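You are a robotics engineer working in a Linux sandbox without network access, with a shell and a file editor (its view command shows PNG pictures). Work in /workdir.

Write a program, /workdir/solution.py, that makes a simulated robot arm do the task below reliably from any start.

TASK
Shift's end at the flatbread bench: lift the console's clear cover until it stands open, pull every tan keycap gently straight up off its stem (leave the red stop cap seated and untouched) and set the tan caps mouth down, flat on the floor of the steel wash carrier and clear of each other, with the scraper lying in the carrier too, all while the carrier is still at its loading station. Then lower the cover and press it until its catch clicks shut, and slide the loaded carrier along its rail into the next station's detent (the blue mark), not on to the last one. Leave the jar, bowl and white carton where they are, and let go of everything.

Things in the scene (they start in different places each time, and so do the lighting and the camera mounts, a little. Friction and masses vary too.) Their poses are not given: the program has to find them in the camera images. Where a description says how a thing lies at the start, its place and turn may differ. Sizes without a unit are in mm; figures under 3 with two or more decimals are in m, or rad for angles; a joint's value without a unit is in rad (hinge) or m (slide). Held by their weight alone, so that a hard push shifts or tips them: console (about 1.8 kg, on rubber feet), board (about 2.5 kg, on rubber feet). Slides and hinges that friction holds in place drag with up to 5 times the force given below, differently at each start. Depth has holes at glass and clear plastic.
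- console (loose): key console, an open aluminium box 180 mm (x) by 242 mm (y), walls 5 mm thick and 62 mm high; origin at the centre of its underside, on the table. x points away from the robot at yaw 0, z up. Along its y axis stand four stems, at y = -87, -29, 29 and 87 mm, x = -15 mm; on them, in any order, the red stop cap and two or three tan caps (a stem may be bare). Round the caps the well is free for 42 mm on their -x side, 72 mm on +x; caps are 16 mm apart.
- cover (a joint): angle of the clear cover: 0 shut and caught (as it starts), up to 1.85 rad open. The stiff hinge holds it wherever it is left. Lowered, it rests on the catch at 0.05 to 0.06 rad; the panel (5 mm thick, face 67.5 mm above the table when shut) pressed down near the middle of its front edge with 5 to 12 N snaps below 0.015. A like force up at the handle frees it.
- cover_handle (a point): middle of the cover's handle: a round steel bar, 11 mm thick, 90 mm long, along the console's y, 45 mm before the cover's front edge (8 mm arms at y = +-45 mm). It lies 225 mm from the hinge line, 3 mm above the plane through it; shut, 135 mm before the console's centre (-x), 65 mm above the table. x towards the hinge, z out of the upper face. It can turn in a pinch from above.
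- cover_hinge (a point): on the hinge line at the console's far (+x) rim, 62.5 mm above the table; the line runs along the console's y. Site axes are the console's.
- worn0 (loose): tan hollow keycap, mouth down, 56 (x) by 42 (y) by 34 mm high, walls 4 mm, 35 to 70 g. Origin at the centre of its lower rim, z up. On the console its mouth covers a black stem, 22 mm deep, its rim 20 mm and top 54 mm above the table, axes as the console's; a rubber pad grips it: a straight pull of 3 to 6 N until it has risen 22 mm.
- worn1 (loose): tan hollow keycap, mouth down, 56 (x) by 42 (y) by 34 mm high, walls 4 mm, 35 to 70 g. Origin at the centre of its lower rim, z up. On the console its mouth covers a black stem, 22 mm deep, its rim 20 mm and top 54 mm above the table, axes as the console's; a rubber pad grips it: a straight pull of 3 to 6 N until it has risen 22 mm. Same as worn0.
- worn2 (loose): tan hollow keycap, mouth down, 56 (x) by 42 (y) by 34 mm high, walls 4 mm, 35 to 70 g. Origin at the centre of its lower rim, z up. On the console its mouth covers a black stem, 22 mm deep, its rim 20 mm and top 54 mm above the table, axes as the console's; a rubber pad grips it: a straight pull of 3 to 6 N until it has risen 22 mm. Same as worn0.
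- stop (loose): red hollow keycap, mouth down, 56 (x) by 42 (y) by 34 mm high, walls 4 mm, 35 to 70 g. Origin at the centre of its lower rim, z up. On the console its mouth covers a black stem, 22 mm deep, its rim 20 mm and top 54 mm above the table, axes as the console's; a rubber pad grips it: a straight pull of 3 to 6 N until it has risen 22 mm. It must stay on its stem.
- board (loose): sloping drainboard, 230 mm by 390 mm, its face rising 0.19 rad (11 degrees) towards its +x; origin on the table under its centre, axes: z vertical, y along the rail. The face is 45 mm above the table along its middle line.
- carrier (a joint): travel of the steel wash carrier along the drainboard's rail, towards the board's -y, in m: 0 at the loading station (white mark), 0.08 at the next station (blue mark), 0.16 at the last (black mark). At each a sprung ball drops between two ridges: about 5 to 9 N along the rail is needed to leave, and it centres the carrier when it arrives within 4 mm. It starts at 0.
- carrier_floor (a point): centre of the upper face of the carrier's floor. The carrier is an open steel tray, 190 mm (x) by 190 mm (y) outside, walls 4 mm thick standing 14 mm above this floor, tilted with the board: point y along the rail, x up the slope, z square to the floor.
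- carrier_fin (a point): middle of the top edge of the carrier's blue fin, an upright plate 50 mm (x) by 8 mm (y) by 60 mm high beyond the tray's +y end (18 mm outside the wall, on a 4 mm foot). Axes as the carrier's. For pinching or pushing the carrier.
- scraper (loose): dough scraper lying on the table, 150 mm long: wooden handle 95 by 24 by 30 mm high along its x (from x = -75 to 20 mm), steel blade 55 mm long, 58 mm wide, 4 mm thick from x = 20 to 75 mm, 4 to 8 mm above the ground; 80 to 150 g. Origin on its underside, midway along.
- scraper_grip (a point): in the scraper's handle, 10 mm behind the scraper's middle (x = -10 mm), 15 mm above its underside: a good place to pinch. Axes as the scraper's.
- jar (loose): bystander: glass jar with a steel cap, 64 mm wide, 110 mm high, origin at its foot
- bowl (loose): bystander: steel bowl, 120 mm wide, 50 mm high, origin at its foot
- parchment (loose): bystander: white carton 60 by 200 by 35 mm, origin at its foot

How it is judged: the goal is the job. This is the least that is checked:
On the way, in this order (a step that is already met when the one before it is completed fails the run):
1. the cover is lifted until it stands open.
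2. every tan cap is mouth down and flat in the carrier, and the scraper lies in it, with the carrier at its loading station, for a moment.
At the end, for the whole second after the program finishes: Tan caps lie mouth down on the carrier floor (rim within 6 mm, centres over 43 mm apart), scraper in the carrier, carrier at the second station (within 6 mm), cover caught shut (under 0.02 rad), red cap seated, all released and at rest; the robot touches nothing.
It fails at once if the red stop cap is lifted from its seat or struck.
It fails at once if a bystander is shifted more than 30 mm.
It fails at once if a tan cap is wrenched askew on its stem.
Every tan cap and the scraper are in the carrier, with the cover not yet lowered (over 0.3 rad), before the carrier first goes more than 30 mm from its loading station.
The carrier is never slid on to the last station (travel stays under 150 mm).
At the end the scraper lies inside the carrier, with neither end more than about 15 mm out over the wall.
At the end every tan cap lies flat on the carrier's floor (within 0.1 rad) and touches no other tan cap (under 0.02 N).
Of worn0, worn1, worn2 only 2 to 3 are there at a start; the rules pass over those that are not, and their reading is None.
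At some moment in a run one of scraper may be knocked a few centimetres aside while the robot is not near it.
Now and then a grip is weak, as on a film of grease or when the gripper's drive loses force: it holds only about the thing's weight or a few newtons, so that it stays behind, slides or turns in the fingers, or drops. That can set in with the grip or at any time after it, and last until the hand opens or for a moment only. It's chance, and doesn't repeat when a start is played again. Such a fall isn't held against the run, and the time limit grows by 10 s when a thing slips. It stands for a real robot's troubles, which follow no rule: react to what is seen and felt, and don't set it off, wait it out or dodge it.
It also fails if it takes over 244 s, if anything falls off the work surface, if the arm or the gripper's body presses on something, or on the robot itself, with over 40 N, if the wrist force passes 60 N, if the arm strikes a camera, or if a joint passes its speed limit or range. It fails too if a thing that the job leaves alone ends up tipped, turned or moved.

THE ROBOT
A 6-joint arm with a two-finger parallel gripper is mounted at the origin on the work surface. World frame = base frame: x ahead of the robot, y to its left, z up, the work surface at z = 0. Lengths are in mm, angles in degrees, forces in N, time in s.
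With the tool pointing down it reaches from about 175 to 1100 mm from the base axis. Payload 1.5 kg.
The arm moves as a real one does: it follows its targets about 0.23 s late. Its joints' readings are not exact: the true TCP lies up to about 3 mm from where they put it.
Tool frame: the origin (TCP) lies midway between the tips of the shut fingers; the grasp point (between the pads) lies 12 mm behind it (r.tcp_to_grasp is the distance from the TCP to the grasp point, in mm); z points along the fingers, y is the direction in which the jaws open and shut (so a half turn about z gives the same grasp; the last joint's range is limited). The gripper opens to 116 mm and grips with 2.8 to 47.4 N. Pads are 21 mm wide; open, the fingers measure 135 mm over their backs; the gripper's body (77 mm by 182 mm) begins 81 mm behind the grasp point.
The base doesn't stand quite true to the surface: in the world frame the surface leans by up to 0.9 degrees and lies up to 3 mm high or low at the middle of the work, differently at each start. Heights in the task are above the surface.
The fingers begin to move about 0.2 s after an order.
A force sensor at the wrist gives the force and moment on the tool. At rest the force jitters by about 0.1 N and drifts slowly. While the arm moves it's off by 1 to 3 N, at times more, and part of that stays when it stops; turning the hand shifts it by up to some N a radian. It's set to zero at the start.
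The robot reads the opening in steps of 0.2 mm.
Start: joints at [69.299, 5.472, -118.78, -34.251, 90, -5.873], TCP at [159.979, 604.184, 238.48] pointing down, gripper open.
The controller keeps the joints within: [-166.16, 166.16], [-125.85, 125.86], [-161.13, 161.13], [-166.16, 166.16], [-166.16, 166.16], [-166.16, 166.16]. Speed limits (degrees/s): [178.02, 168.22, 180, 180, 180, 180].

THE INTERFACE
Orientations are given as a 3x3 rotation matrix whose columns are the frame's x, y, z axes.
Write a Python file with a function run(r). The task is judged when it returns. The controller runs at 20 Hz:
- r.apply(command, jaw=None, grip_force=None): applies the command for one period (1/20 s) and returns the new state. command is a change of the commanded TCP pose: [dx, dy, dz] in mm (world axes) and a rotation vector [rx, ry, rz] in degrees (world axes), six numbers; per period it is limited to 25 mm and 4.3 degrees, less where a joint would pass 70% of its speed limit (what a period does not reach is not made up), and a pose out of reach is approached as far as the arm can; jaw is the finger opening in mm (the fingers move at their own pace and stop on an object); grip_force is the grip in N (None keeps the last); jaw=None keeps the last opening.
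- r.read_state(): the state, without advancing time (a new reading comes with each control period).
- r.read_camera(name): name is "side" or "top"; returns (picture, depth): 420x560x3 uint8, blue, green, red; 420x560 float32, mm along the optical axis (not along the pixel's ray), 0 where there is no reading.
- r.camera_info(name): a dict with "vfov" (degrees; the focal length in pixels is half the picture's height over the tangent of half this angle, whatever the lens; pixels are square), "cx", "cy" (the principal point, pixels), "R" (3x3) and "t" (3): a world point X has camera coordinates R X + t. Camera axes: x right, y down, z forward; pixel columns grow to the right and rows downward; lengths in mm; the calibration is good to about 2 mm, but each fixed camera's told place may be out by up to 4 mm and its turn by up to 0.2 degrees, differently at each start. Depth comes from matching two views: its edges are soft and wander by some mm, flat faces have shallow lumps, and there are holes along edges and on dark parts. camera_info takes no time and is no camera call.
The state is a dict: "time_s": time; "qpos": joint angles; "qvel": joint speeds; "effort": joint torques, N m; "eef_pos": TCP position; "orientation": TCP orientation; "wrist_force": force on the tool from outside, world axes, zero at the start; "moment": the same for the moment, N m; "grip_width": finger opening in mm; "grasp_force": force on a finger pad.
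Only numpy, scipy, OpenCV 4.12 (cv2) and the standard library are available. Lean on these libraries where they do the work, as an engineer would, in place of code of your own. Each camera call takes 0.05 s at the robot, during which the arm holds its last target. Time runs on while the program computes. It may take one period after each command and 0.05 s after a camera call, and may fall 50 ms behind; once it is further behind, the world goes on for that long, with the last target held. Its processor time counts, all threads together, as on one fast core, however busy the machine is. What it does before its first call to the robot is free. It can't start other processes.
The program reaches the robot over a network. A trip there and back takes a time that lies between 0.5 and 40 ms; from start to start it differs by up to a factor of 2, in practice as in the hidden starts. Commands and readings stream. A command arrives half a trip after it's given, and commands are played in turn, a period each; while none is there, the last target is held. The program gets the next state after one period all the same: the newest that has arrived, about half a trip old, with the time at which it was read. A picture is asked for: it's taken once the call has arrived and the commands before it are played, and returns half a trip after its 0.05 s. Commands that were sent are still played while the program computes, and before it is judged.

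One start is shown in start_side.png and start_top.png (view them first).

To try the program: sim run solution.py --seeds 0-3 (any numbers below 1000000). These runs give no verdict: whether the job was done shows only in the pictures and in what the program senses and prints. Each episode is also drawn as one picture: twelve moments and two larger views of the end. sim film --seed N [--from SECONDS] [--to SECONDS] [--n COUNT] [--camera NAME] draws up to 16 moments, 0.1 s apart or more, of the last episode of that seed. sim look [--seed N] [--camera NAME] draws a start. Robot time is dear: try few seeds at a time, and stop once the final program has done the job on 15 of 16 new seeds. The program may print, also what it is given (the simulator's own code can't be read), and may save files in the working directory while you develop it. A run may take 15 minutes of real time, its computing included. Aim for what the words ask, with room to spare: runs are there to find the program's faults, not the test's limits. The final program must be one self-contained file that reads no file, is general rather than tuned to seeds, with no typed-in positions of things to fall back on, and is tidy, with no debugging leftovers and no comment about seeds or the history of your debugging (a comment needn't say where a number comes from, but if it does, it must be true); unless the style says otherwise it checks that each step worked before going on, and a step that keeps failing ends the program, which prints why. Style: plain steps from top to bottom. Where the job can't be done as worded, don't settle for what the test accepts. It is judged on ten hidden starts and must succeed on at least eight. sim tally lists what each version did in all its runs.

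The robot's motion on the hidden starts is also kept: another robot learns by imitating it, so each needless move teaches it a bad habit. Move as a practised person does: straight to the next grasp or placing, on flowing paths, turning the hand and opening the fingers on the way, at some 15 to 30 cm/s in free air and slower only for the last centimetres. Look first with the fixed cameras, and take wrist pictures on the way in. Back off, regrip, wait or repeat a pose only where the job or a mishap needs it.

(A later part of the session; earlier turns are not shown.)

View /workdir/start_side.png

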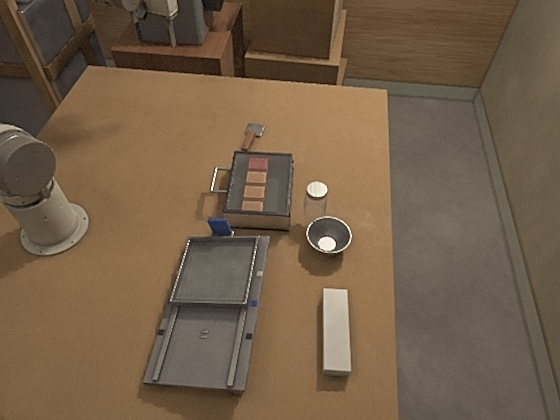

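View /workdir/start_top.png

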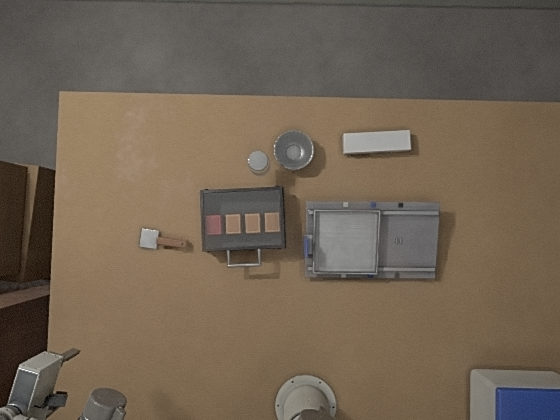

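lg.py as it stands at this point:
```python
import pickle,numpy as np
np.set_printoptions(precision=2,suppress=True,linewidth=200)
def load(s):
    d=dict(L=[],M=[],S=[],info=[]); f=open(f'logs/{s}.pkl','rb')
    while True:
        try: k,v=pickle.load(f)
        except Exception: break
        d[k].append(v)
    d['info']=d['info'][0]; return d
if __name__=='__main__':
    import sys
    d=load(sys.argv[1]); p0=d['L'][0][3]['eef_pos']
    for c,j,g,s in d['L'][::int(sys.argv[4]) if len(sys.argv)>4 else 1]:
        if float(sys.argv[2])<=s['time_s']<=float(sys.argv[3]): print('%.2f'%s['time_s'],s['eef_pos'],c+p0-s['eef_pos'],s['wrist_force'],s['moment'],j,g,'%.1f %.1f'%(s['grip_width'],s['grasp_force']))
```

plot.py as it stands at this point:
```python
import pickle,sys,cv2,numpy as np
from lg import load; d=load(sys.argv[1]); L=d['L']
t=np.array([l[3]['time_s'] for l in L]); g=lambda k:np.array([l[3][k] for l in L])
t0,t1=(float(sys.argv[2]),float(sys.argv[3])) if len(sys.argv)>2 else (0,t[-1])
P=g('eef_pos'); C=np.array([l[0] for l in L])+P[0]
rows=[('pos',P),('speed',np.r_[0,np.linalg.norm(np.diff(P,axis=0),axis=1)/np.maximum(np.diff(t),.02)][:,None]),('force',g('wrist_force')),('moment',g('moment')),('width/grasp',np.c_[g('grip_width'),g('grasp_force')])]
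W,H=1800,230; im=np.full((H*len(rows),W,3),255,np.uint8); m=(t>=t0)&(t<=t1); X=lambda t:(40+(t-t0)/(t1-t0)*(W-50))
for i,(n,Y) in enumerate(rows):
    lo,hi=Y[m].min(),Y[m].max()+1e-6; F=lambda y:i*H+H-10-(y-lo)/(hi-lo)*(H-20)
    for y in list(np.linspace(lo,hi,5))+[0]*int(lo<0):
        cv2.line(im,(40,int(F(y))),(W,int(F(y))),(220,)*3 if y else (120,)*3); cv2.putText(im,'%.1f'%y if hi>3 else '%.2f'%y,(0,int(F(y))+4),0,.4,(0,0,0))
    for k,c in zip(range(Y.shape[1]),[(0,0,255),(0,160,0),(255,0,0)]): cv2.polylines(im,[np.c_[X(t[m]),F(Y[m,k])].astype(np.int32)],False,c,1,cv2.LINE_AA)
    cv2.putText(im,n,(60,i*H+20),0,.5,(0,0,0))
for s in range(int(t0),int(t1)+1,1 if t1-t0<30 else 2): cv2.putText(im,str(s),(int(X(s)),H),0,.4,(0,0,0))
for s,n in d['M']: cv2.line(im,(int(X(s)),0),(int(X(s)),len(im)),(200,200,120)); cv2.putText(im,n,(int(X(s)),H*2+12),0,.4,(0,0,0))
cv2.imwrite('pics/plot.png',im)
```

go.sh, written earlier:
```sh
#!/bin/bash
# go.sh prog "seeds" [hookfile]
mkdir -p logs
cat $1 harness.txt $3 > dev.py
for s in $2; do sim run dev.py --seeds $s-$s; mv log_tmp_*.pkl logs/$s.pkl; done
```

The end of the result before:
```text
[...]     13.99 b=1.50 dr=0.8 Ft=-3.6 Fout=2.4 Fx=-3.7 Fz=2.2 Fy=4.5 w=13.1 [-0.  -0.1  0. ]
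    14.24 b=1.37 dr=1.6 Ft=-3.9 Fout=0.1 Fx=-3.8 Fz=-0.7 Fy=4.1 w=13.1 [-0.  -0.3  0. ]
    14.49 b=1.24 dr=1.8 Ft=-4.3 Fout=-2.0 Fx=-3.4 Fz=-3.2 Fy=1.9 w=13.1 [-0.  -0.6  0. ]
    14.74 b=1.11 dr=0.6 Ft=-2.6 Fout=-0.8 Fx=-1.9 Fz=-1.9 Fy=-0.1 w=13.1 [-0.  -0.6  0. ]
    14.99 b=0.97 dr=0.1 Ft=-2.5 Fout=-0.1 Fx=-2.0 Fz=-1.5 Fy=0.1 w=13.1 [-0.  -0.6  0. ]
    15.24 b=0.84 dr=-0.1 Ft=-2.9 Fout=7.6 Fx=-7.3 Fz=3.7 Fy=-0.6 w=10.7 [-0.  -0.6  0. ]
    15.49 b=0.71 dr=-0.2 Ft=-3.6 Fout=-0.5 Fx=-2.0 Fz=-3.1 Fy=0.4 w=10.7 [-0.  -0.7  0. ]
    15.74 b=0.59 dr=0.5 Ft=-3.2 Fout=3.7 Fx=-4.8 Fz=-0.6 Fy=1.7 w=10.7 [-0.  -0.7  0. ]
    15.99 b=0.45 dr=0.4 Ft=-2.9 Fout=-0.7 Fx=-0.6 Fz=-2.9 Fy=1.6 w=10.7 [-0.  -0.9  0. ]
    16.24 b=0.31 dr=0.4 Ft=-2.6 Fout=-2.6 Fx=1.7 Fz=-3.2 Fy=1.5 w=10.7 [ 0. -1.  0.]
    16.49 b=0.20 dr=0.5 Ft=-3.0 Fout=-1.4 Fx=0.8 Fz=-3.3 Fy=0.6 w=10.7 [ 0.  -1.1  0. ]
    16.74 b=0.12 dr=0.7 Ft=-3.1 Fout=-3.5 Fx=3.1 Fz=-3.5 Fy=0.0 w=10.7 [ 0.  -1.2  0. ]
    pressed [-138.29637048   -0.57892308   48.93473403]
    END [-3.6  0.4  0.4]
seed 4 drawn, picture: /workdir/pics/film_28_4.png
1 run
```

```bash
cd /workdir; cat > ca.py <<'E'
from lg import *
import sys
exec(open('t3.py').read())
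class Fake:
    def __init__(s,d): s.d=d; s.q={n:[x for x in d['S'] if x[1]==n] for n in('top','side')}
    def camera_info(s,n): return s.d['info'][n]
    def read_camera(s,n): return s.q[n].pop(0)[2]
for sd in (2,3,4):
    r=Fake(load(sd)); cams=[Camera(r,'top'),Camera(r,'side')]; seen=[find_console(c) for c in cams]; pose=np.mean(seen,0)
    for c, s in zip(cams, seen): c.eye[:2] += pose[:2] - s[:2]
    con=upright(*pose)
    for k in range(3):
        for c in cams:
            L=con.local(c.points()[c.depth>0])-[90,0,65]; rad=np.hypot(L[:,0],L[:,2]); a=np.arctan2(L[:,2],-L[:,0])
            m=(abs(L[:,1])>42)&(abs(L[:,1])<128)&(rad>120)&(rad<190)&(a>.12)&(a<1.95)
            h=(abs(L[:,1])<50)&(rad>195)&(rad<235)&(abs(a)<.12)
            print(sd,k,c.name,m.sum(),np.percentile(a[m],[10,25,50,75,90]) if m.any() else '', 'handle',h.sum(),np.percentile(a[h],[25,50,75,90]).round(3)*100 if h.any() else '')
            if k<2: c.shoot()
        if k==0: con=Frame(con.at(-4,0,0),con.rot)
E
python3 ca.py
```

```text
2 0 top 0  handle 156 [-6.  -3.4 -0.2  1. ]
2 0 side 0  handle 67 [-4.7 -2.6 -0.9  0.3]
2 1 top 193 [1.75 1.76 1.77 1.8  1.84] handle 0 
2 1 side 105 [1.76 1.77 1.78 1.79 1.81] handle 0 
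2 2 top 1 [0.12 0.12 0.12 0.12 0.12] handle 29 [-7.8 -5.  -2.8 -0.9]
2 2 side 4 [0.17 0.18 0.19 0.21 0.22] handle 92 [-5.5 -2.7 -0.2  2.6]
3 0 top 0  handle 132 [-5.6 -3.2 -0.9  0.5]
3 0 side 0  handle 90 [-6.4 -3.4 -0.5  0.6]
3 1 top 134 [1.76 1.77 1.78 1.8  1.84] handle 2 [-6.7 -6.6 -6.5 -6.4]
3 1 side 81 [1.76 1.77 1.78 1.79 1.81] handle 0 
3 2 top 1 [0.17 0.17 0.17 0.17 0.17] handle 82 [-8.8 -4.4 -0.7  1.3]
3 2 side 4 [0.15 0.18 0.33 0.48 0.5 ] handle 79 [-5.7 -2.3 -0.3  3.2]
4 0 top 0  handle 157 [-7.2 -4.4 -0.4  1.2]
4 0 side 0  handle 84 [-4.9 -2.7 -0.9  0.6]
4 1 top 228 [1.75 1.76 1.77 1.8  1.88] handle 0 
4 1 side 7 [1.78 1.78 1.79 1.79 1.8 ] handle 0 
4 2 top 2 [0.14 0.16 0.19 0.22 0.25] handle 23 [-6.5 -4.1 -1.3  6.1]
4 2 side 1 [0.14 0.14 0.14 0.14 0.14] handle 96 [-5.2 -2.7  0.   3.5]
```

```bash
cd /workdir; cat > part_a.py <<'E'
"""Flatbread bench: load the scraper and the tan keycaps into the wash carrier,
shut the console's cover and slide the carrier on to the next station.

Lengths are in mm, angles in rad, forces in N. Everything is planned in the
table's frame: x ahead of the robot, z square to the surface and zero on it.
"""
from collections import deque

import cv2
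import numpy as np
from scipy.optimize import least_squares
from scipy.spatial.transform import Rotation

DT = 0.05
UP = np.array([0.0, 0.0, 1.0])
FAST, BRISK, NEAR, CREEP = 280, 190, 80, 12     # mm/s
TURN_RATE = 1.1                                 # rad/s
CARRY_HEIGHT = 165                              # what the hand holds clears the fin
TRIES = 4

# Console frame.
STEM_X, STEM_YS = -15, (-87, -29, 29, 87)
HINGE = np.array([90, 0, 62.5])
COVER_TOP = 67.5
OPEN_ANGLE = 1.76

# Board and carrier frames.
SLOPE = 0.19
LOADING_STATION = (-1, 79, 14)                  # the carrier's floor, from the middle of the face
FIN_TOP = (-7, 114, 60)
STATION_PITCH = 80
CAP_LANE, SCRAPER_LANE = -45, 42                # x of the caps' row and of the scraper
CAP_PITCH = 55

# Half sizes of a cap and of the scraper's handle, and the fingertips' height on them.
CAP = np.array([28, 21, 17])
HANDLE = np.array([47.5, 12, 15])
CAP_TIPS, HANDLE_TIPS = -5, -6
HANDLE_GRIP = 17.5                              # from the handle's middle towards the blade


class Stuck(Exception):
    """A step kept failing."""


# ---------------------------------------------------------------- geometry

def turn(axis, angle):
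    return Rotation.from_euler(axis, angle).as_matrix()


class Frame:
    def __init__(self, pos, rot):
        self.pos, self.rot = np.array(pos, float), rot
        self.x, self.y, self.z = rot.T

    def at(self, x, y, z):
        return self.pos + self.rot @ [x, y, z]

    def local(self, points):
        return (points - self.pos) @ self.rot

    def moved(self, x=0, y=0, z=0, yaw=0):
        return Frame(self.at(x, y, z), self.rot @ turn("z", yaw))


def upright(x, y, yaw):
    return Frame([x, y, 0], turn("z", yaw))


def table_frame(plane):
    """The frame of the surface z = ax + by + c, in the robot's world."""
    a, b, c = plane
    return Frame([0, 0, c], turn("y", -np.arctan(a)) @ turn("x", np.arctan(b)))


def box_distance(points, half):
    """Signed distance from points to a box centred on the origin."""
    q = abs(points) - half
    return np.linalg.norm(np.maximum(q, 0), axis=-1) + np.minimum(q.max(-1), 0)


def hand_rotation(frame):
    """Fingers down the frame's z, jaws along its x; of the two half turns,
    the one that keeps the last joint clear of its limits."""
    rot = np.c_[frame.y, frame.x, -frame.z]
    twist = np.arctan2(rot[1, 0], rot[0, 0]) - np.arctan2(frame.pos[1], frame.pos[0])
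    return rot if (np.degrees(twist) + 30) % 360 < 180 else rot @ turn("z", np.pi)


def bar_position(console, angle):
    """The middle of the cover's handle bar."""
    return console.at(*HINGE + turn("y", angle) @ [-225, 0, 3])


# ---------------------------------------------------------------- seeing

class Camera:
    """A fixed camera, referred to the table as that camera itself sees it."""

    def __init__(self, r, name):
        self.r, self.name = r, name
        self.shoot()
        info = r.camera_info(name)
        v, u = np.indices(self.depth.shape)
        focal = len(v) / 2 / np.tan(np.radians(info["vfov"]) / 2)
        rays = np.dstack([(u - info["cx"]) / focal, (v - info["cy"]) / focal, np.ones(u.shape)]) @ info["R"]
        eye = -np.transpose(info["R"]) @ info["t"]
        points = (eye + rays[::3, ::3] * self.depth[::3, ::3, None]).reshape(-1, 3)
        points = points[(abs(points[:, 2]) < 25) & (np.hypot(points[:, 0], points[:, 1]) < 1000)]
        terms, flat = np.c_[points[:, :2], np.ones(len(points))], slice(None)
        for tolerance in (10, 6, 6, 6):
            self.plane = np.linalg.lstsq(terms[flat], points[flat, 2], rcond=None)[0]
            flat = abs(points[:, 2] - terms @ self.plane) < tolerance
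        table = table_frame(self.plane)
        self.eye, self.rays = table.local(eye), rays @ table.rot

    def shoot(self):
        self.bgr, self.depth = self.r.read_camera(self.name)

    def points(self, where=...):
        return self.eye + self.rays[where] * self.depth[where][..., None]

    def heights(self):
        """Height of every pixel above the table; holes read as the camera's own height."""
        return self.eye[2] + self.rays[..., 2] * self.depth

    def cloud(self):
        """The points that stand clear of the table."""
        return self.points((self.depth > 0) & (self.heights() > 12))

    def cast(self, origin, normal, where=...):
        """Where the pixels' rays meet a plane."""
        rays = self.rays[where]
        return self.eye + rays * ((origin - self.eye) @ normal / (rays @ normal))[..., None]

    def warm(self):
        """Pixels that are tan, brown or red rather than grey, white or blue."""
        return self.bgr[..., 0] < 0.7 * self.bgr[..., 2]


def cleaned(mask, size):
    """The mask without its specks and its parts thinner than size pixels."""
    return cv2.morphologyEx(cv2.medianBlur(mask.astype(np.uint8), 3), cv2.MORPH_OPEN, np.ones((size, size)))


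def outlines(mask):
    """Pixel indices round each patch of the mask, largest patch first."""
    found = cv2.findContours(mask, cv2.RETR_EXTERNAL, cv2.CHAIN_APPROX_NONE)[0]
    return [(c[:, 0, 1], c[:, 0, 0]) for c in sorted(found, key=cv2.contourArea, reverse=True)]


def fit_rectangle(outline):
    """Pose (x, y, yaw within 45 degrees of zero) and size of a rectangular outline."""
    xy = outline[:, :2]
    centre, size, degrees = cv2.minAreaRect(xy.astype(np.float32))
    quarters = round(degrees / 90)

    def misfit(q):
        return (abs((xy - q[:2]) @ turn("z", q[2])[:2, :2]) - q[3:] / 2).max(1)

    guess = [*centre, np.radians(degrees - 90 * quarters), *(size[::-1] if quarters % 2 else size)]
    q = least_squares(misfit, guess, loss="soft_l1", x_scale=[1, 1, 0.01, 1, 1], ftol=1e-4).x
    return q[:3], q[3:]


def find_console(camera):
    """The shut cover's clear panel leaves a crisp rectangular hole in the depth."""
    for edge in outlines(cleaned(camera.depth == 0, 7))[:6]:
        pose, size = fit_rectangle(camera.cast(COVER_TOP * UP, UP, edge))
        if np.allclose(size, (157, 218), atol=14):
            return pose
    raise Stuck(f"the {camera.name} camera does not show the console")


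def find_board(top):
    """The frame of the drainboard's sloping face."""
    height = top.heights()
    raised = (height > 14) & (height < 150)
    for edge in outlines(cleaned(raised, 25)):
        pose, size = fit_rectangle(top.cast(45 * UP, UP, edge))
        if np.allclose(size, (224, 388), atol=40):
            break
    else:
        raise Stuck("the top camera does not show the drainboard")

    def face_at(x, y, yaw):
        return Frame([x, y, 45], turn("z", yaw) @ turn("y", -SLOPE))

    for _ in range(2):
        face = face_at(*pose)
        on_face = top.cast(face.pos, face.z, raised)
        mask = raised.copy()
        mask[raised] = (abs(face.local(on_face)[:, :2]) < [130, 210]).all(1) & (height[raised] > 0.6 * on_face[:, 2])
        pose, _ = fit_rectangle(top.cast(face.pos, face.z, outlines(cleaned(mask, 5))[0]))
    return face_at(*pose)


def find_caps(top, console):
    """The y of the stems that carry a tan cap, and of the one with the red cap."""
    panel = top.depth == 0
    spots, colours = console.local(top.cast(54 * UP, UP, panel)), top.bgr[panel]
    yellowness = {}
    for y in STEM_YS:
        blue, green, red = np.median(colours[(abs(spots[:, :2] - [STEM_X, y]) < [18, 12]).all(1)], 0)
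        if red - blue > 0.15 * red:
            yellowness[y] = (green - blue) / (red - blue)
    if len(yellowness) < 3:
        raise Stuck("fewer than three keycaps show through the cover")
    stop = min(yellowness, key=yellowness.get)
    return [y for y in yellowness if y != stop], stop


def refit_console(side, console, stems):
    """The open console's frame, from its walls and the caps on the given stems."""
    points = console.local(side.cloud())
    points = points[(abs(points - [0, 0, 45]) < [120, 145, 21]).all(1)][::2]
    boxes = [((STEM_X, y, 37), CAP) for y in stems]
    boxes += [((x, 0, 31), (2.5, 121, 31)) for x in (-87.5, 87.5)]
    boxes += [((0, y, 31), (90, 2.5, 31)) for y in (-118.5, 118.5)]
    centres, halves = np.array(boxes).transpose(1, 0, 2)

    def misfit(q):
        return box_distance(upright(*q).local(points)[:, None] - centres, halves).min(1)

    x, y, yaw = least_squares(misfit, [0, 0, 0], loss="cauchy", f_scale=3, x_scale=[1, 1, 0.01], ftol=1e-4).x
    return console.moved(x, y, 0, yaw if abs(yaw) > 0.015 else 0)


def front_height(side, console):
    """Height of the cover's near front corner and handle while the cover is low."""
    points = console.local(side.cloud())
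    points = points[(abs(points - [-105, -75, 90]) < [40, 50, 35]).all(1)]
    return np.percentile(points[:, 2], 75) if len(points) else np.nan


def carrier_end(side, board):
    """The y, on the board, of the carrier's leading wall."""
    points = board.local(side.cloud())
    points = points[(abs(points - [0, -80, 10]) < [65, 105, 25]).all(1)]
    points = points[np.argsort(points[:, 1])]
    return points[np.argmin(np.cumsum(np.sign(points[:, 2] - 7))), 1]


def top_height(camera, box, half):
    """How far above its expected place the top of a box shows; None if it is not there."""
    warm = camera.warm() & (camera.depth > 0) & (camera.heights() > 12)
    spots = box.local(camera.cast(box.at(0, 0, half[2]), box.z, warm))
    inside = (abs(spots[:, :2]) < half[:2] - 5).all(1)
    rise = box.local(camera.points(warm)[inside])[:, 2] - half[2]
    return rise


class Bench:
    """What is known about the things on the bench."""

    def __init__(self, r):
        self.top, self.side = self.cameras = Camera(r, "top"), Camera(r, "side")
        self.table = table_frame((self.top.plane + self.side.plane) / 2)
        seen = [find_console(camera) for camera in self.cameras]
        pose = np.mean(seen, 0)
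        for camera, own in zip(self.cameras, seen):     # split the cameras' disagreement
            camera.eye[:2] += pose[:2] - own[:2]
        self.console = upright(*pose)
        self.tan, self.stop = find_caps(self.top, self.console)
        self.board = find_board(self.top)
        self.tray = self.board.moved(*LOADING_STATION)
        self.shut_height = front_height(self.side, self.console)
        self.loading_end = carrier_end(self.side, self.board)
        self.cover = 0.0
        self.slots = [self.tray.moved(CAP_LANE, y, CAP[2]) for y in np.linspace(-CAP_PITCH, CAP_PITCH, len(self.tan))]
        self.loaded = []
        # The scraper's blade shows against this map of what it may lie on.
        self.ground = self.top.heights()
        self.ground[self.top.depth == 0] = COVER_TOP
        self.ground[(self.ground < 40) & (self.console.local(self.top.points())[..., 1] > 125)] = 0

    def shoot(self):
        for camera in self.cameras:
            camera.shoot()

    def find_scraper(self):
        """Frame at the middle of the scraper's handle, x towards the blade; None if unseen."""
        top = self.top
        height = top.heights()
        relief = height - self.ground
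        count, labels, stats, _ = cv2.connectedComponentsWithStats(cleaned((relief > 16) & (height < 170) & top.warm(), 3))
        for label in np.flatnonzero(stats[1:, cv2.CC_STAT_AREA] > 100) + 1:
            patch = labels == label
            crest = top.points(patch & (cv2.erode(patch.astype(np.uint8), np.ones((4, 4))) > 0))
            if len(crest) < 20:
                continue
            level = np.percentile(crest[:, 2], 60)
            xy = top.cast(level * UP, UP, patch)[:, :2]
            spread, axes = np.linalg.eigh(np.cov(xy.T))
            if not np.allclose(np.sqrt(12 * spread), (28, 95), atol=(12, 15)):
                continue
            handle = Frame([*xy.mean(0), level - HANDLE[2]], turn("z", np.arctan2(axes[1, 1], axes[0, 1])))
            return handle, relief, crest
        return None

    def measure_cover(self):
        """The cover's angle in the latest pictures, from its frame's side bars or, when low, its front."""
        points = self.console.local(np.vstack([camera.cloud() for camera in self.cameras])) - [90, 0, 65]
        radius, angle = np.hypot(points[:, 0], points[:, 2]), np.arctan2(points[:, 2], -points[:, 0])
        bars = (abs(abs(points[:, 1]) - 85) < 43) & (abs(radius - 155) < 35) & (angle > 0.22) & (angle < 1.95)
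        if bars.sum() > 40:
            self.cover = np.median(angle[bars])
        else:
            self.cover = (front_height(self.side, self.console) - self.shut_height) / 180
        return self.cover
E
python3 - <<'E'
import pickle,sys,time
exec(open('/workdir/part_a.py').read())
np.set_printoptions(precision=2,suppress=True,linewidth=200)
class Fake:
    def __init__(s,d): s.d=d; s.k=0
    def camera_info(s,n): return s.d[n+'_info']
    def read_camera(s,n): return s.d[n][s.k]
for sd in range(20):
    r=Fake(pickle.load(open(f'/workdir/data/s{sd}.pkl','rb'))); t=time.process_time(); b=Bench(r); t1=time.process_time()
    h,rel,cr=b.find_scraper(); t2=time.process_time()
    r.k=1; b.shoot(); h2=b.find_scraper()[0]
    L=h.local(b.top.points()); col=np.median(b.top.bgr[(abs(L-[0,0,15])<[40,7,8]).all(-1)],0); tab=np.median(b.top.bgr[abs(b.top.heights())<3],0)
    print(sd,b.tan,b.stop,'%.1f %.1f %.3f %.1f'%(b.shut_height,b.loading_end,b.measure_cover(),carrier_end(b.side,b.board)),b.console.local(h.pos),h2.pos-h.pos,'%.1f'%np.degrees(h.x@h2.y),col/col[2],col/tab,b.console.local(b.tray.pos),'%.2f %.3f'%(t1-t,t2-t1))
E
```

```text
0 [-29, 87] 29 70.9 -19.6 -0.011 -19.3 [-50.98 219.58  15.48] [-4.37 -1.08 -0.32] -1.8 [0.68 0.8  1.  ] [1.19 1.1  1.1 ] [  96.24 -332.16   58.56] 0.06 0.003
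1 [-87, -29] 87 71.1 -14.8 -0.009 -16.3 [ 58.37 192.79  14.64] [-1.76  0.32 -0.76] -0.3 [0.61 0.77 1.  ] [0.93 0.91 0.95] [ -88.39 -340.64   58.56] 0.06 0.004
2 [29, 87] -87 68.9 -19.4 -0.001 -20.1 [-137.07  265.42   15.72] [ 0.91  2.46 -0.48] -0.4 [0.64 0.79 1.  ] [1.11 1.06 1.11] [-108.53 -477.98   58.56] 0.05 0.004
3 [-29, 29, 87] -87 70.2 -15.0 0.002 -15.4 [ -2.2  294.22  15.86] [ 0.14  0.59 -0.16] -2.1 [0.65 0.8  1.  ] [1.06 1.02 1.06] [  55.46 -491.9    58.56] 0.04 0.004
4 [29, 87] -29 69.8 -17.5 -0.001 -19.2 [-90.73 268.2   13.83] [ 0.58 -0.24 -0.02] -0.8 [0.62 0.77 1.  ] [0.94 0.94 1.  ] [ 129.82 -322.03   58.56] 0.04 0.004
Traceback (most recent call last):
  File "<stdin>", line 10, in <module>
TypeError: cannot unpack non-iterable NoneType object
```

```bash
cd /workdir; sed -i 's/< 0.7 \* self.bgr/< 0.82 * self.bgr/' part_a.py; cat > off1.py <<'E'
import pickle,sys,time
exec(open('/workdir/part_a.py').read())
np.set_printoptions(precision=2,suppress=True,linewidth=200)
class Fake:
    def __init__(s,d): s.d=d; s.k=0
    def camera_info(s,n): return s.d[n+'_info']
    def read_camera(s,n): return s.d[n][s.k]
for sd in range(20):
    r=Fake(pickle.load(open(f'/workdir/data/s{sd}.pkl','rb'))); t=time.process_time(); b=Bench(r); t1=time.process_time()
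    h,rel,cr=b.find_scraper(); t2=time.process_time()
    r.k=1; b.shoot(); h2=b.find_scraper()[0]
    L=h.local(b.top.points()); col=np.median(b.top.bgr[(abs(L-[0,0,15])<[40,7,8]).all(-1)],0); tab=np.median(b.top.bgr[abs(b.top.heights())<3],0)
    st=[np.percentile((c.bgr[...,0]/(c.bgr[...,2]+.1))[(abs(b.board.local(c.points()))<[100,180,25]).all(-1)],[2,50]) for c in b.cameras]
    print(sd,b.tan,b.stop,'%.1f %.1f %.3f %.1f'%(b.shut_height,b.loading_end,b.measure_cover(),carrier_end(b.side,b.board)),b.console.local(h.pos),h2.pos-h.pos,'%.1f'%np.degrees(h.x@h2.y),col/col[2],tab/tab[2],*st,b.console.local(b.tray.pos)[:2])
E
python3 off1.py
```

```text
0 [-29, 87] 29 70.9 -19.6 -0.011 -19.3 [-51.88 219.53  15.73] [-3.33 -0.67 -0.46] -1.6 [0.67 0.8  1.  ] [0.62 0.8  1.  ] [1.   1.01] [0.74 0.89] [  96.24 -332.16]
1 [-87, -29] 87 71.1 -14.8 -0.009 -16.3 [ 55.92 192.56  14.63] [-0.54  0.54 -0.77] -0.6 [0.61 0.77 1.  ] [0.63 0.8  1.  ] [0.97 1.01] [0.63 0.88] [ -88.39 -340.64]
2 [29, 87] -87 68.9 -19.4 -0.001 -20.1 [-137.07  265.42   15.72] [ 0.77  1.95 -0.53] -0.2 [0.64 0.79 1.  ] [0.64 0.82 1.  ] [0.98 1.  ] [0.77 0.83] [-108.53 -477.98]
3 [-29, 29, 87] -87 70.2 -15.0 0.002 -15.4 [ -2.05 294.49  15.88] [ 0.25 -0.17 -0.3 ] -1.6 [0.65 0.8  1.  ] [0.65 0.83 1.  ] [0.98 1.  ] [0.83 0.89] [  55.46 -491.9 ]
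4 [29, 87] -29 69.8 -17.5 -0.001 -19.2 [-92.92 268.79  13.48] [ 0.36 -0.52  0.33] -1.3 [0.62 0.77 1.  ] [0.66 0.82 1.  ] [1.   1.01] [0.81 0.89] [ 129.82 -322.03]
5 [-87, -29, 87] 29 68.7 -18.0 -0.004 -17.0 [ -9.94 182.91  15.68] [ 0.73 -0.77 -0.01] 0.8 [0.67 0.81 1.  ] [0.64 0.84 1.  ] [1.01 1.02] [0.82 0.89] [-100.39 -315.64]
6 [-29, 29, 87] -87 68.8 -20.4 0.003 -20.3 [-99.65 213.54  16.35] [-1.69  0.79 -0.29] 0.9 [0.58 0.76 1.  ] [0.65 0.84 1.  ] [0.97 0.99] [0.76 0.85] [ 111.61 -285.61]
7 [-87, -29, 29] 87 70.0 -17.7 -0.004 -17.4 [-51.84 242.31  14.03] [-0.54 -0.83  0.27] 2.5 [0.64 0.78 1.  ] [0.64 0.83 1.  ] [1.   1.01] [0.83 0.91] [ 202.08 -428.72]
8 [-29, 87] -87 70.1 -18.4 0.002 -18.5 [-63.17 214.62  15.6 ] [1.13 0.36 0.35] 0.9 [0.64 0.79 1.  ] [0.63 0.81 1.  ] [1.   1.02] [0.85 0.9 ] [  -9.52 -441.58]
9 [-87, -29, 87] 29 70.0 -17.1 -0.002 -16.7 [-39.11 415.59  15.2 ] [ 0.37 -0.7   0.6 ] -3.6 [0.66 0.8  1.  ] [0.63 0.82 1.  ] [0.94 0.99] [0.74 0.84] [  -0.83 -314.69]
10 [-29, 29] 87 68.8 -20.2 0.001 -21.0 [-132.45  195.26   15.32] [0.7  0.29 0.84] -1.2 [0.64 0.77 1.  ] [0.65 0.82 1.  ] [1.01 1.03] [0.85 0.93] [  75.45 -463.29]
11 [-87, -29, 29] 87 67.3 -18.8 -0.003 -17.8 [-201.01  334.6    14.35] [ 0.53 -2.45  0.61] 1.9 [0.57 0.75 1.  ] [0.63 0.81 1.  ] [0.96 0.99] [0.76 0.86] [ -53.04 -298.9 ]
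12 [-87, 87] -29 69.0 -16.0 0.002 -17.0 [-24.   224.65  15.15] [ 0.02 -0.26 -0.22] 1.5 [0.61 0.76 1.  ] [0.65 0.82 1.  ] [1.   1.01] [0.87 0.91] [  48.75 -335.53]
13 [-87, -29, 29] 87 68.7 -17.4 -0.004 -17.9 [-151.67  196.6    16.05] [-0.93 -0.18 -1.33] 1.6 [0.69 0.81 1.  ] [0.66 0.83 1.  ] [0.99 1.01] [0.83 0.89] [ -18.96 -341.42]
14 [-87, -29, 29] 87 69.8 -17.1 -0.000 -17.8 [  9.63 222.2   13.46] [ 0.25 -1.17  0.64] 2.5 [0.63 0.78 1.  ] [0.66 0.83 1.  ] [0.97 1.01] [0.79 0.84] [ -80.36 -309.84]
15 [-87, -29, 29] 87 69.4 -17.3 -0.005 -16.7 [-149.89  407.9    14.92] [-0.88  0.34 -0.33] 1.3 [0.61 0.77 1.  ] [0.64 0.81 1.  ] [0.95 0.98] [0.86 0.9 ] [ -39.85 -299.21]
16 [-87, 29, 87] -29 69.0 -16.2 -0.001 -15.5 [-109.43  313.54   14.38] [ 1.17  0.72 -0.41] 0.7 [0.54 0.72 1.  ] [0.63 0.82 1.  ] [0.99 1.01] [0.86 0.89] [ -31.12 -392.66]
17 [-87, 29] -29 69.6 -18.5 -0.000 -17.6 [-164.31  322.19   15.41] [-1.34 -0.08 -0.4 ] -3.4 [0.72 0.84 1.  ] [0.66 0.84 1.  ] [0.99 1.01] [0.84 0.9 ] [-111.5  -285.05]
18 [-87, 29, 87] -29 69.9 -16.5 0.005 -16.1 [-74.93 339.52  13.98] [-0.64  1.22  1.91] 1.8 [0.61 0.77 1.  ] [0.66 0.83 1.  ] [0.99 1.03] [0.78 0.88] [ 103.97 -305.4 ]
19 [-87, 29, 87] -29 68.5 -16.0 0.002 -16.3 [-67.74 171.72  14.09] [-1.88 -0.64 -0.19] 2.8 [0.62 0.78 1.  ] [0.65 0.83 1.  ] [0.99 1.  ] [0.85 0.88] [ 176.68 -574.64]
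```

```bash
cd /workdir; python3 - <<'E'
s=open('part_a.py').read()
s=s.replace("< 0.82 * self.bgr","< 0.85 * self.bgr").replace("CAP_LANE, SCRAPER_LANE = -45, 42 ","CAP_LANE, SCRAPER_LANE = -41, 44 ").replace("TURN_RATE = 1.1","TURN_RATE = 1.25")
a=s.index("def top_height"); b=s.index("class Bench")
s=s[:a]+'''def fit_box(points, guess, distance):
    """Fit a body, given by its distance function, to points. Returns its frame and the misfit."""
    def frame(q):
        return Frame(guess.at(*q[:3]), guess.rot @ cv2.Rodrigues(q[3:] / 30)[0])

    fit = least_squares(lambda q: np.r_[distance(frame(q).local(points)), 0.2 * q], np.zeros(6),
                        loss="soft_l1", f_scale=2, ftol=1e-3)
    return frame(fit.x), np.mean(abs(fit.fun[:-6]))


'''+s[b:]
s=s.replace('''            return handle, relief, crest
''','''            spots = handle.local(top.cast((level - 24) * UP, UP))
            blades = [np.median(relief[(abs(spots[..., :2] - [x, 0]) < [18, 20]).all(-1)]) for x in (78, -78)]
            return handle.moved(yaw=0 if blades[0] > blades[1] else np.pi)
''')
open('part_a.py','w').write(s)
E
cat > part_b.py <<'E'


# ---------------------------------------------------------------- moving

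class Arm:
    """Streams a smoothed goal pose to the robot, so that consecutive moves flow into each other."""

    BLEND = np.hanning(10)[1:-1] / np.hanning(10).sum()

    def __init__(self, r, table):
        self.r, self.table = r, table
        self.jaw = self.grip = None
        self.forces = deque(maxlen=12)
        state = r.read_state()
        self.sense(state)
        self.sent = Frame(self.tcp, table.rot.T @ state["orientation"])
        self.hold_at(self.sent)

    def sense(self, state):
        self.tcp = self.table.local(state["eef_pos"])
        self.force = state["wrist_force"] @ self.table.rot
        self.width = state["grip_width"]
        self.forces.append(self.force)

    def hold_at(self, goal):
        """Drop the motion still under way and hold this pose."""
        self.goal = goal
        self.goals = deque([np.c_[goal.rot, goal.pos]] * len(self.BLEND), maxlen=len(self.BLEND))

    def tick(self):
        self.goals.append(np.c_[self.goal.rot, self.goal.pos])
        blend = np.tensordot(self.BLEND, self.goals, 1)
        pose = Frame(blend[:, 3], Rotation.from_matrix(blend[:, :3]).as_matrix())
        spin = Rotation.from_matrix(pose.rot @ self.sent.rot.T).as_rotvec(degrees=True)
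        command = np.r_[self.table.rot @ (pose.pos - self.sent.pos), self.table.rot @ spin]
        self.sent = pose
        self.sense(self.r.apply(command, jaw=self.jaw, grip_force=self.grip))

    def wait(self, done, longest):
        for _ in range(round(longest / DT)):
            self.tick()
            if done():
                return True
        return False

    def settle(self, within=3):
        self.wait(lambda: np.linalg.norm(self.tcp - self.goal.pos) < within, 1.5)

    def move(self, legs, rot=None, until=lambda: False):
        """Run the goal along legs of (position, speed), turning to rot on the way.
        Returns True if it was cut short by until()."""
        start = self.goal
        corners = np.array([start.pos] + [pos for pos, _ in legs])
        times = np.r_[0, np.cumsum(np.linalg.norm(np.diff(corners, axis=0), axis=1) / [v for _, v in legs] + 1e-6)]
        spin = Rotation.from_matrix((start.rot if rot is None else rot) @ start.rot.T).as_rotvec()
        ticks = max(1, round(max(times[-1], np.linalg.norm(spin) / TURN_RATE) / DT))
        for share in np.arange(1, ticks + 1) / ticks:
            pos = [np.interp(share * times[-1], times, axis) for axis in corners.T]
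            self.goal = Frame(pos, cv2.Rodrigues(share * spin)[0] @ start.rot)
            self.tick()
            if until():
                return True
        return False

    def back(self, distance):
        """The point that far behind the goal, along the fingers."""
        return self.goal.at(0, 0, -distance)

    def stop(self):
        """Stop pushing: hold the hand just short of where it is."""
        self.hold_at(Frame(self.tcp - 0.5 * self.goal.z, self.sent.rot))

    def bumped(self):
        """Whether something has just begun to push the hand back."""
        return (np.median(self.forces, 0) - self.force) @ self.goal.z > 4.5

    def close(self, grip):
        """Close the fingers until they come to rest."""
        self.jaw, self.grip = 0, grip
        opening = self.width
        self.wait(lambda: self.width < opening - 2, 0.5)
        for _ in range(30):
            opening = self.width
            self.tick()
            if opening - self.width < 0.8:
                break

    def pinch(self, size, grip):
        """Grip a fixed thing without shoving it: close softly, and if one finger touches first,
        take the thing's felt place as the true one. Returns whether it is held."""
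        free = self.force
        self.close(3)
        if self.width < size - 4 or self.width > size + 30:
            return False
        push = (self.force - free) @ self.goal.y
        offset = (self.tcp - self.goal.pos) @ self.goal.y + np.sign(push) * max(self.width - size, 0) / 2
        print("pinch", size, self.width, round(push, 1), round(offset, 1))
        if abs(push) > 2:
            shift = offset * self.goal.y
            self.table = Frame(self.table.at(*shift), self.table.rot)
            self.sent = Frame(self.sent.pos - shift, self.sent.rot)
            self.wait(lambda: self.width < size + 1.5, 0.6)
        self.grip = grip
        self.wait(lambda: False, 0.1)
        return self.width < size + 4

    def release(self, opening):
        self.jaw, self.grip = opening, 20
        self.tick()

    def let_go(self):
        """Wait until the fingers have all but opened."""
        self.wait(lambda: self.width > self.jaw - 8, 0.8)


def route(arm, bench, target, rot, lift, drop, until=lambda: False):
    """Lift, arc across clear of the fin and the raised cover while turning to rot,
    and end drop mm short of the target along the fingers. True if cut short by until()."""
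    if lift and arm.move([(arm.back(lift), BRISK)], until=until):
        return True
    start, end = arm.goal.pos, target - drop * rot[:, 2]
    across = (end - start) * [1, 1, 0]
    across *= min(45 / max(np.linalg.norm(across), 1), 0.4)
    first, last = start + across, end - across
    first[2], last[2] = max(first[2], CARRY_HEIGHT), max(last[2], CARRY_HEIGHT)
    corners = [bench.console.local(first), bench.console.local(last)]
    if start[2] > CARRY_HEIGHT + 30:
        corners[0] = bench.console.local(start)
    if bench.cover > 0.2:
        a, b = corners
        shares = sorted((y - a[1]) / (b[1] - a[1]) for y in (-175, 175) if (a[1] - y) * (b[1] - y) < 0)
        for share in shares:
            gate = a + share * (b - a)
            if b[2] > 260 and b[0] > 60:        # bound for the raised handle: over the cover's side
                gate[2] = b[2] - 25
            corners.insert(-1, gate)
        for corner in corners:
            if abs(corner[1]) < 176 and corner[2] < 260:
                corner[0] = min(corner[0], 10)
    return arm.move([(bench.console.at(*corner), FAST) for corner in corners] + [(end, BRISK)], rot, until)


def reach(arm, bench, grasp, opening, lift, drop):
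    """Take the open hand to a grasp frame (the fingertips' place, x along the jaws)."""
    if lift:
        arm.move([(arm.back(lift), BRISK)])
    arm.jaw = opening
    route(arm, bench, grasp.pos, hand_rotation(grasp), 0, drop)
    arm.move([(grasp.pos - 22 * arm.goal.z, BRISK), (grasp.pos, NEAR)])


def carry(arm, bench, target, rot, lift, normal):
    """Take what is held to a place and lower it until it touches. False if it was lost on the way."""
    held = arm.width

    def lost():
        return arm.width < held - 12

    if route(arm, bench, target + 75 * normal, rot, lift, 0, lost):
        return False
    arm.grip = 8        # light enough to slide in the pads rather than press hard
    legs = [(target + 28 * normal, BRISK), (target + 6 * normal, NEAR), (target - 12 * normal, CREEP)]
    arm.move(legs, until=lambda: lost() or arm.bumped())
    print("touch", round((arm.tcp - target) @ normal, 1), lost())
    if lost():
        return False
    arm.stop()
    arm.release(held + 13)
    arm.let_go()
    return True


def bar_grasp(bench, angle, depth):
    return Frame(bar_position(bench.console, angle) - depth * UP, bench.console.rot)


def opening_depth(angle):
    """How far the fingertips reach past the bar. The bar rolls on the finger that drives it;
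    drawing the hand out faster than it rolls keeps the friction from tipping the console."""
    return np.interp(angle, (0, 0.65, 1.57), (28, 24.4, 11))


def swing(arm, bench, start, end, depth):
    """Move the hand along the handle's arc. True if the bar was lost or the hand is strained."""
    angles = np.linspace(start, end, 20)[1:]
    legs = [(bar_grasp(bench, a, depth(a)).pos, np.clip(10 + 400 * a, 35, 130)) for a in angles]
    return arm.move(legs, until=lambda: arm.width < 6 or np.linalg.norm(arm.force) > 28)


# ---------------------------------------------------------------- the job

def load_scraper(arm, bench):
    handle = bench.find_scraper()
    grasp = handle.moved(HANDLE_GRIP, 0, HANDLE_TIPS, np.pi / 2)
    arm.jaw = 54
    ahead = (grasp.pos - arm.goal.pos) * [1, 1, 0]
    arm.move([(grasp.pos - 60 * ahead / np.linalg.norm(ahead) + 140 * UP, FAST)], hand_rotation(grasp))
    bench.top.shoot()
    again = bench.find_scraper()
    print("scraper", None if again is None else handle.local(again.pos))
    handle = again or handle
    grasp = handle.moved(HANDLE_GRIP, 0, HANDLE_TIPS, np.pi / 2)
    arm.move([(grasp.pos + 85 * UP, FAST)], hand_rotation(grasp))
    arm.move([(grasp.pos + 22 * UP, BRISK), (grasp.pos, NEAR)])
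    arm.settle(5)
    arm.close(30)
    blade = np.sign(arm.goal.x @ handle.x)
    place = bench.tray.moved(SCRAPER_LANE, -27.5 * blade, HANDLE[2], blade * np.pi / 2)
    ok = carry(arm, bench, place.at(HANDLE_GRIP, 0, HANDLE_TIPS), hand_rotation(bench.tray), 85, bench.tray.z)
    if not ok: raise Stuck("scraper lost")
    bench.loaded.append((place, HANDLE))


def open_cover(arm, bench):
    for attempt in range(TRIES):
        angle = max(bench.cover, 0)
        grasp = bar_grasp(bench, angle, opening_depth(angle))
        reach(arm, bench, grasp, 40, 45 if attempt else 70, 55)
        arm.settle()
        failed = False
        if angle < 0.8:
            failed = not arm.pinch(10, 22)
        for end, jaw, grip in ((0.25, 0, 22), (0.8, 0, 10), (OPEN_ANGLE, 13, 20)):
            if angle < end and not failed:
                arm.jaw, arm.grip = jaw, grip
                arm.wait(lambda: arm.width < 15, 0.6) if arm.width > 15 else None
                failed = swing(arm, bench, angle, end, opening_depth)
                angle = end
        if failed:
            arm.hold_at(Frame(arm.tcp, arm.goal.rot))
        arm.settle()
        arm.release(40)
        bench.shoot()
        print("cover", bench.measure_cover(), failed)
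        if bench.cover > 0.5:
            old = bench.console
            bench.console = refit_console(bench.side, bench.console, bench.tan + [bench.stop])
            print("refit", old.local(bench.console.pos), old.y @ bench.console.x)
        arm.let_go()
        if bench.cover > OPEN_ANGLE - 0.1:
            arm.move([(arm.back(36), BRISK), (bench.console.at(55, bench.tan[0] / 3, 312), FAST)])
            return
    raise Stuck("the cover would not open")


def load_caps(arm, bench):
    for n, (y, slot) in enumerate(zip(bench.tan, bench.slots)):
        grasp = bench.console.moved(STEM_X, y, 37 + CAP_TIPS)
        reach(arm, bench, grasp, 80, 70 if n else 0, 60)
        bench.shoot()
        arm.settle()
        if not arm.pinch(56, 16): raise Stuck("no cap")
        arm.move([(arm.back(26), 40)])
        if not carry(arm, bench, slot.at(0, 0, CAP_TIPS), hand_rotation(slot), 32, slot.z): raise Stuck("cap lost")


def shut_cover(arm, bench):
    for attempt in range(TRIES):
        angle = bench.cover
        reach(arm, bench, bar_grasp(bench, angle, 15), 40, 45 if attempt else 70, 50)
        bench.shoot()
        arm.settle(5)
        free = arm.force
        failed = False
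        for end, jaw, grip in ((0.7, 13, 20), (0.05, 0, 12)):
            if angle > end and not failed:
                arm.jaw, arm.grip = jaw, grip
                arm.wait(lambda: arm.width < 30, 0.6) if arm.width > 30 else None
                failed = swing(arm, bench, angle, end, lambda a: 15)
                angle = end
        pressed = not failed and arm.move([(arm.back(-26), 10)], until=lambda: (arm.force - free)[2] > 14)
        arm.stop()
        arm.release(40)
        arm.let_go()
        bench.shoot()
        print("shut", bench.measure_cover(), failed, pressed, bench.console.local(arm.tcp))
        if pressed and bench.cover < 0.028:
            return
    raise Stuck("the cover would not catch")


def slide_carrier(arm, bench):
    travel = 0
    for attempt in range(TRIES):
        x, y, z = FIN_TOP
        reach(arm, bench, bench.tray.moved(x, y - travel, z - 24, np.pi / 2), 40, 45, 50)
        arm.settle()
        if arm.pinch(8, 25):
            arm.move([(arm.goal.pos - (STATION_PITCH - travel) * bench.tray.y, 70)])
            arm.settle(1.5)
        arm.release(34)
        arm.let_go()
        arm.move([(arm.back(60), BRISK)])
        arm.settle(10)
        bench.shoot()
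        travel = bench.loading_end - carrier_end(bench.side, bench.board)
        print("travel", travel)
        if abs(travel - STATION_PITCH) < 5:
            return
    raise Stuck("the carrier would not stay at the next station")


def run(r):
    try:
        bench = Bench(r)
        arm = Arm(r, bench.table)
        load_scraper(arm, bench)
        open_cover(arm, bench)
        load_caps(arm, bench)
        shut_cover(arm, bench)
        slide_carrier(arm, bench)
    except Stuck as why:
        print("Stopped:", why)
E
cat part_a.py part_b.py > v2.py; ./go.sh v2.py 5; python3 plot.py 5; ls -t pics | head -3
```

View /workdir/pics/plot.png

```text
seed 5: ran (58.31 s, 0.05 s of it while the program computed)
  peaks (forces smoothed over 0.04 s; joint_speed as a share of its limit): {'wrist_N': 34.44, 'joint_speed': 0.43}
  printed:
    scraper [-0.8930672   0.16428026 -0.15087119]
    touch 2.9 False
    pinch 10 12.06 -6.6 -1.1
    cover 1.7573504726858886 False
    refit [-2.87053659 -0.38764182  0.        ] 1.741278948021682e-18
    pinch 56 56.079 3.7 1.0
    touch 1.8 False
    pinch 56 56.079 -0.4 0.9
    touch 1.9 False
    pinch 56 56.079 1.3 1.5
    touch 2.1 False
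    shut 0.004267867197266166 False True [-135.22951433    0.27961144   47.26177907]
    pinch 8 8.844000000000001 -6.0 -1.1
    travel 80.58540530351478
seed 5 drawn, picture: /workdir/pics/film_29_5.png
1 run
plot.png
film_29_5.png
film_28_4.png
```

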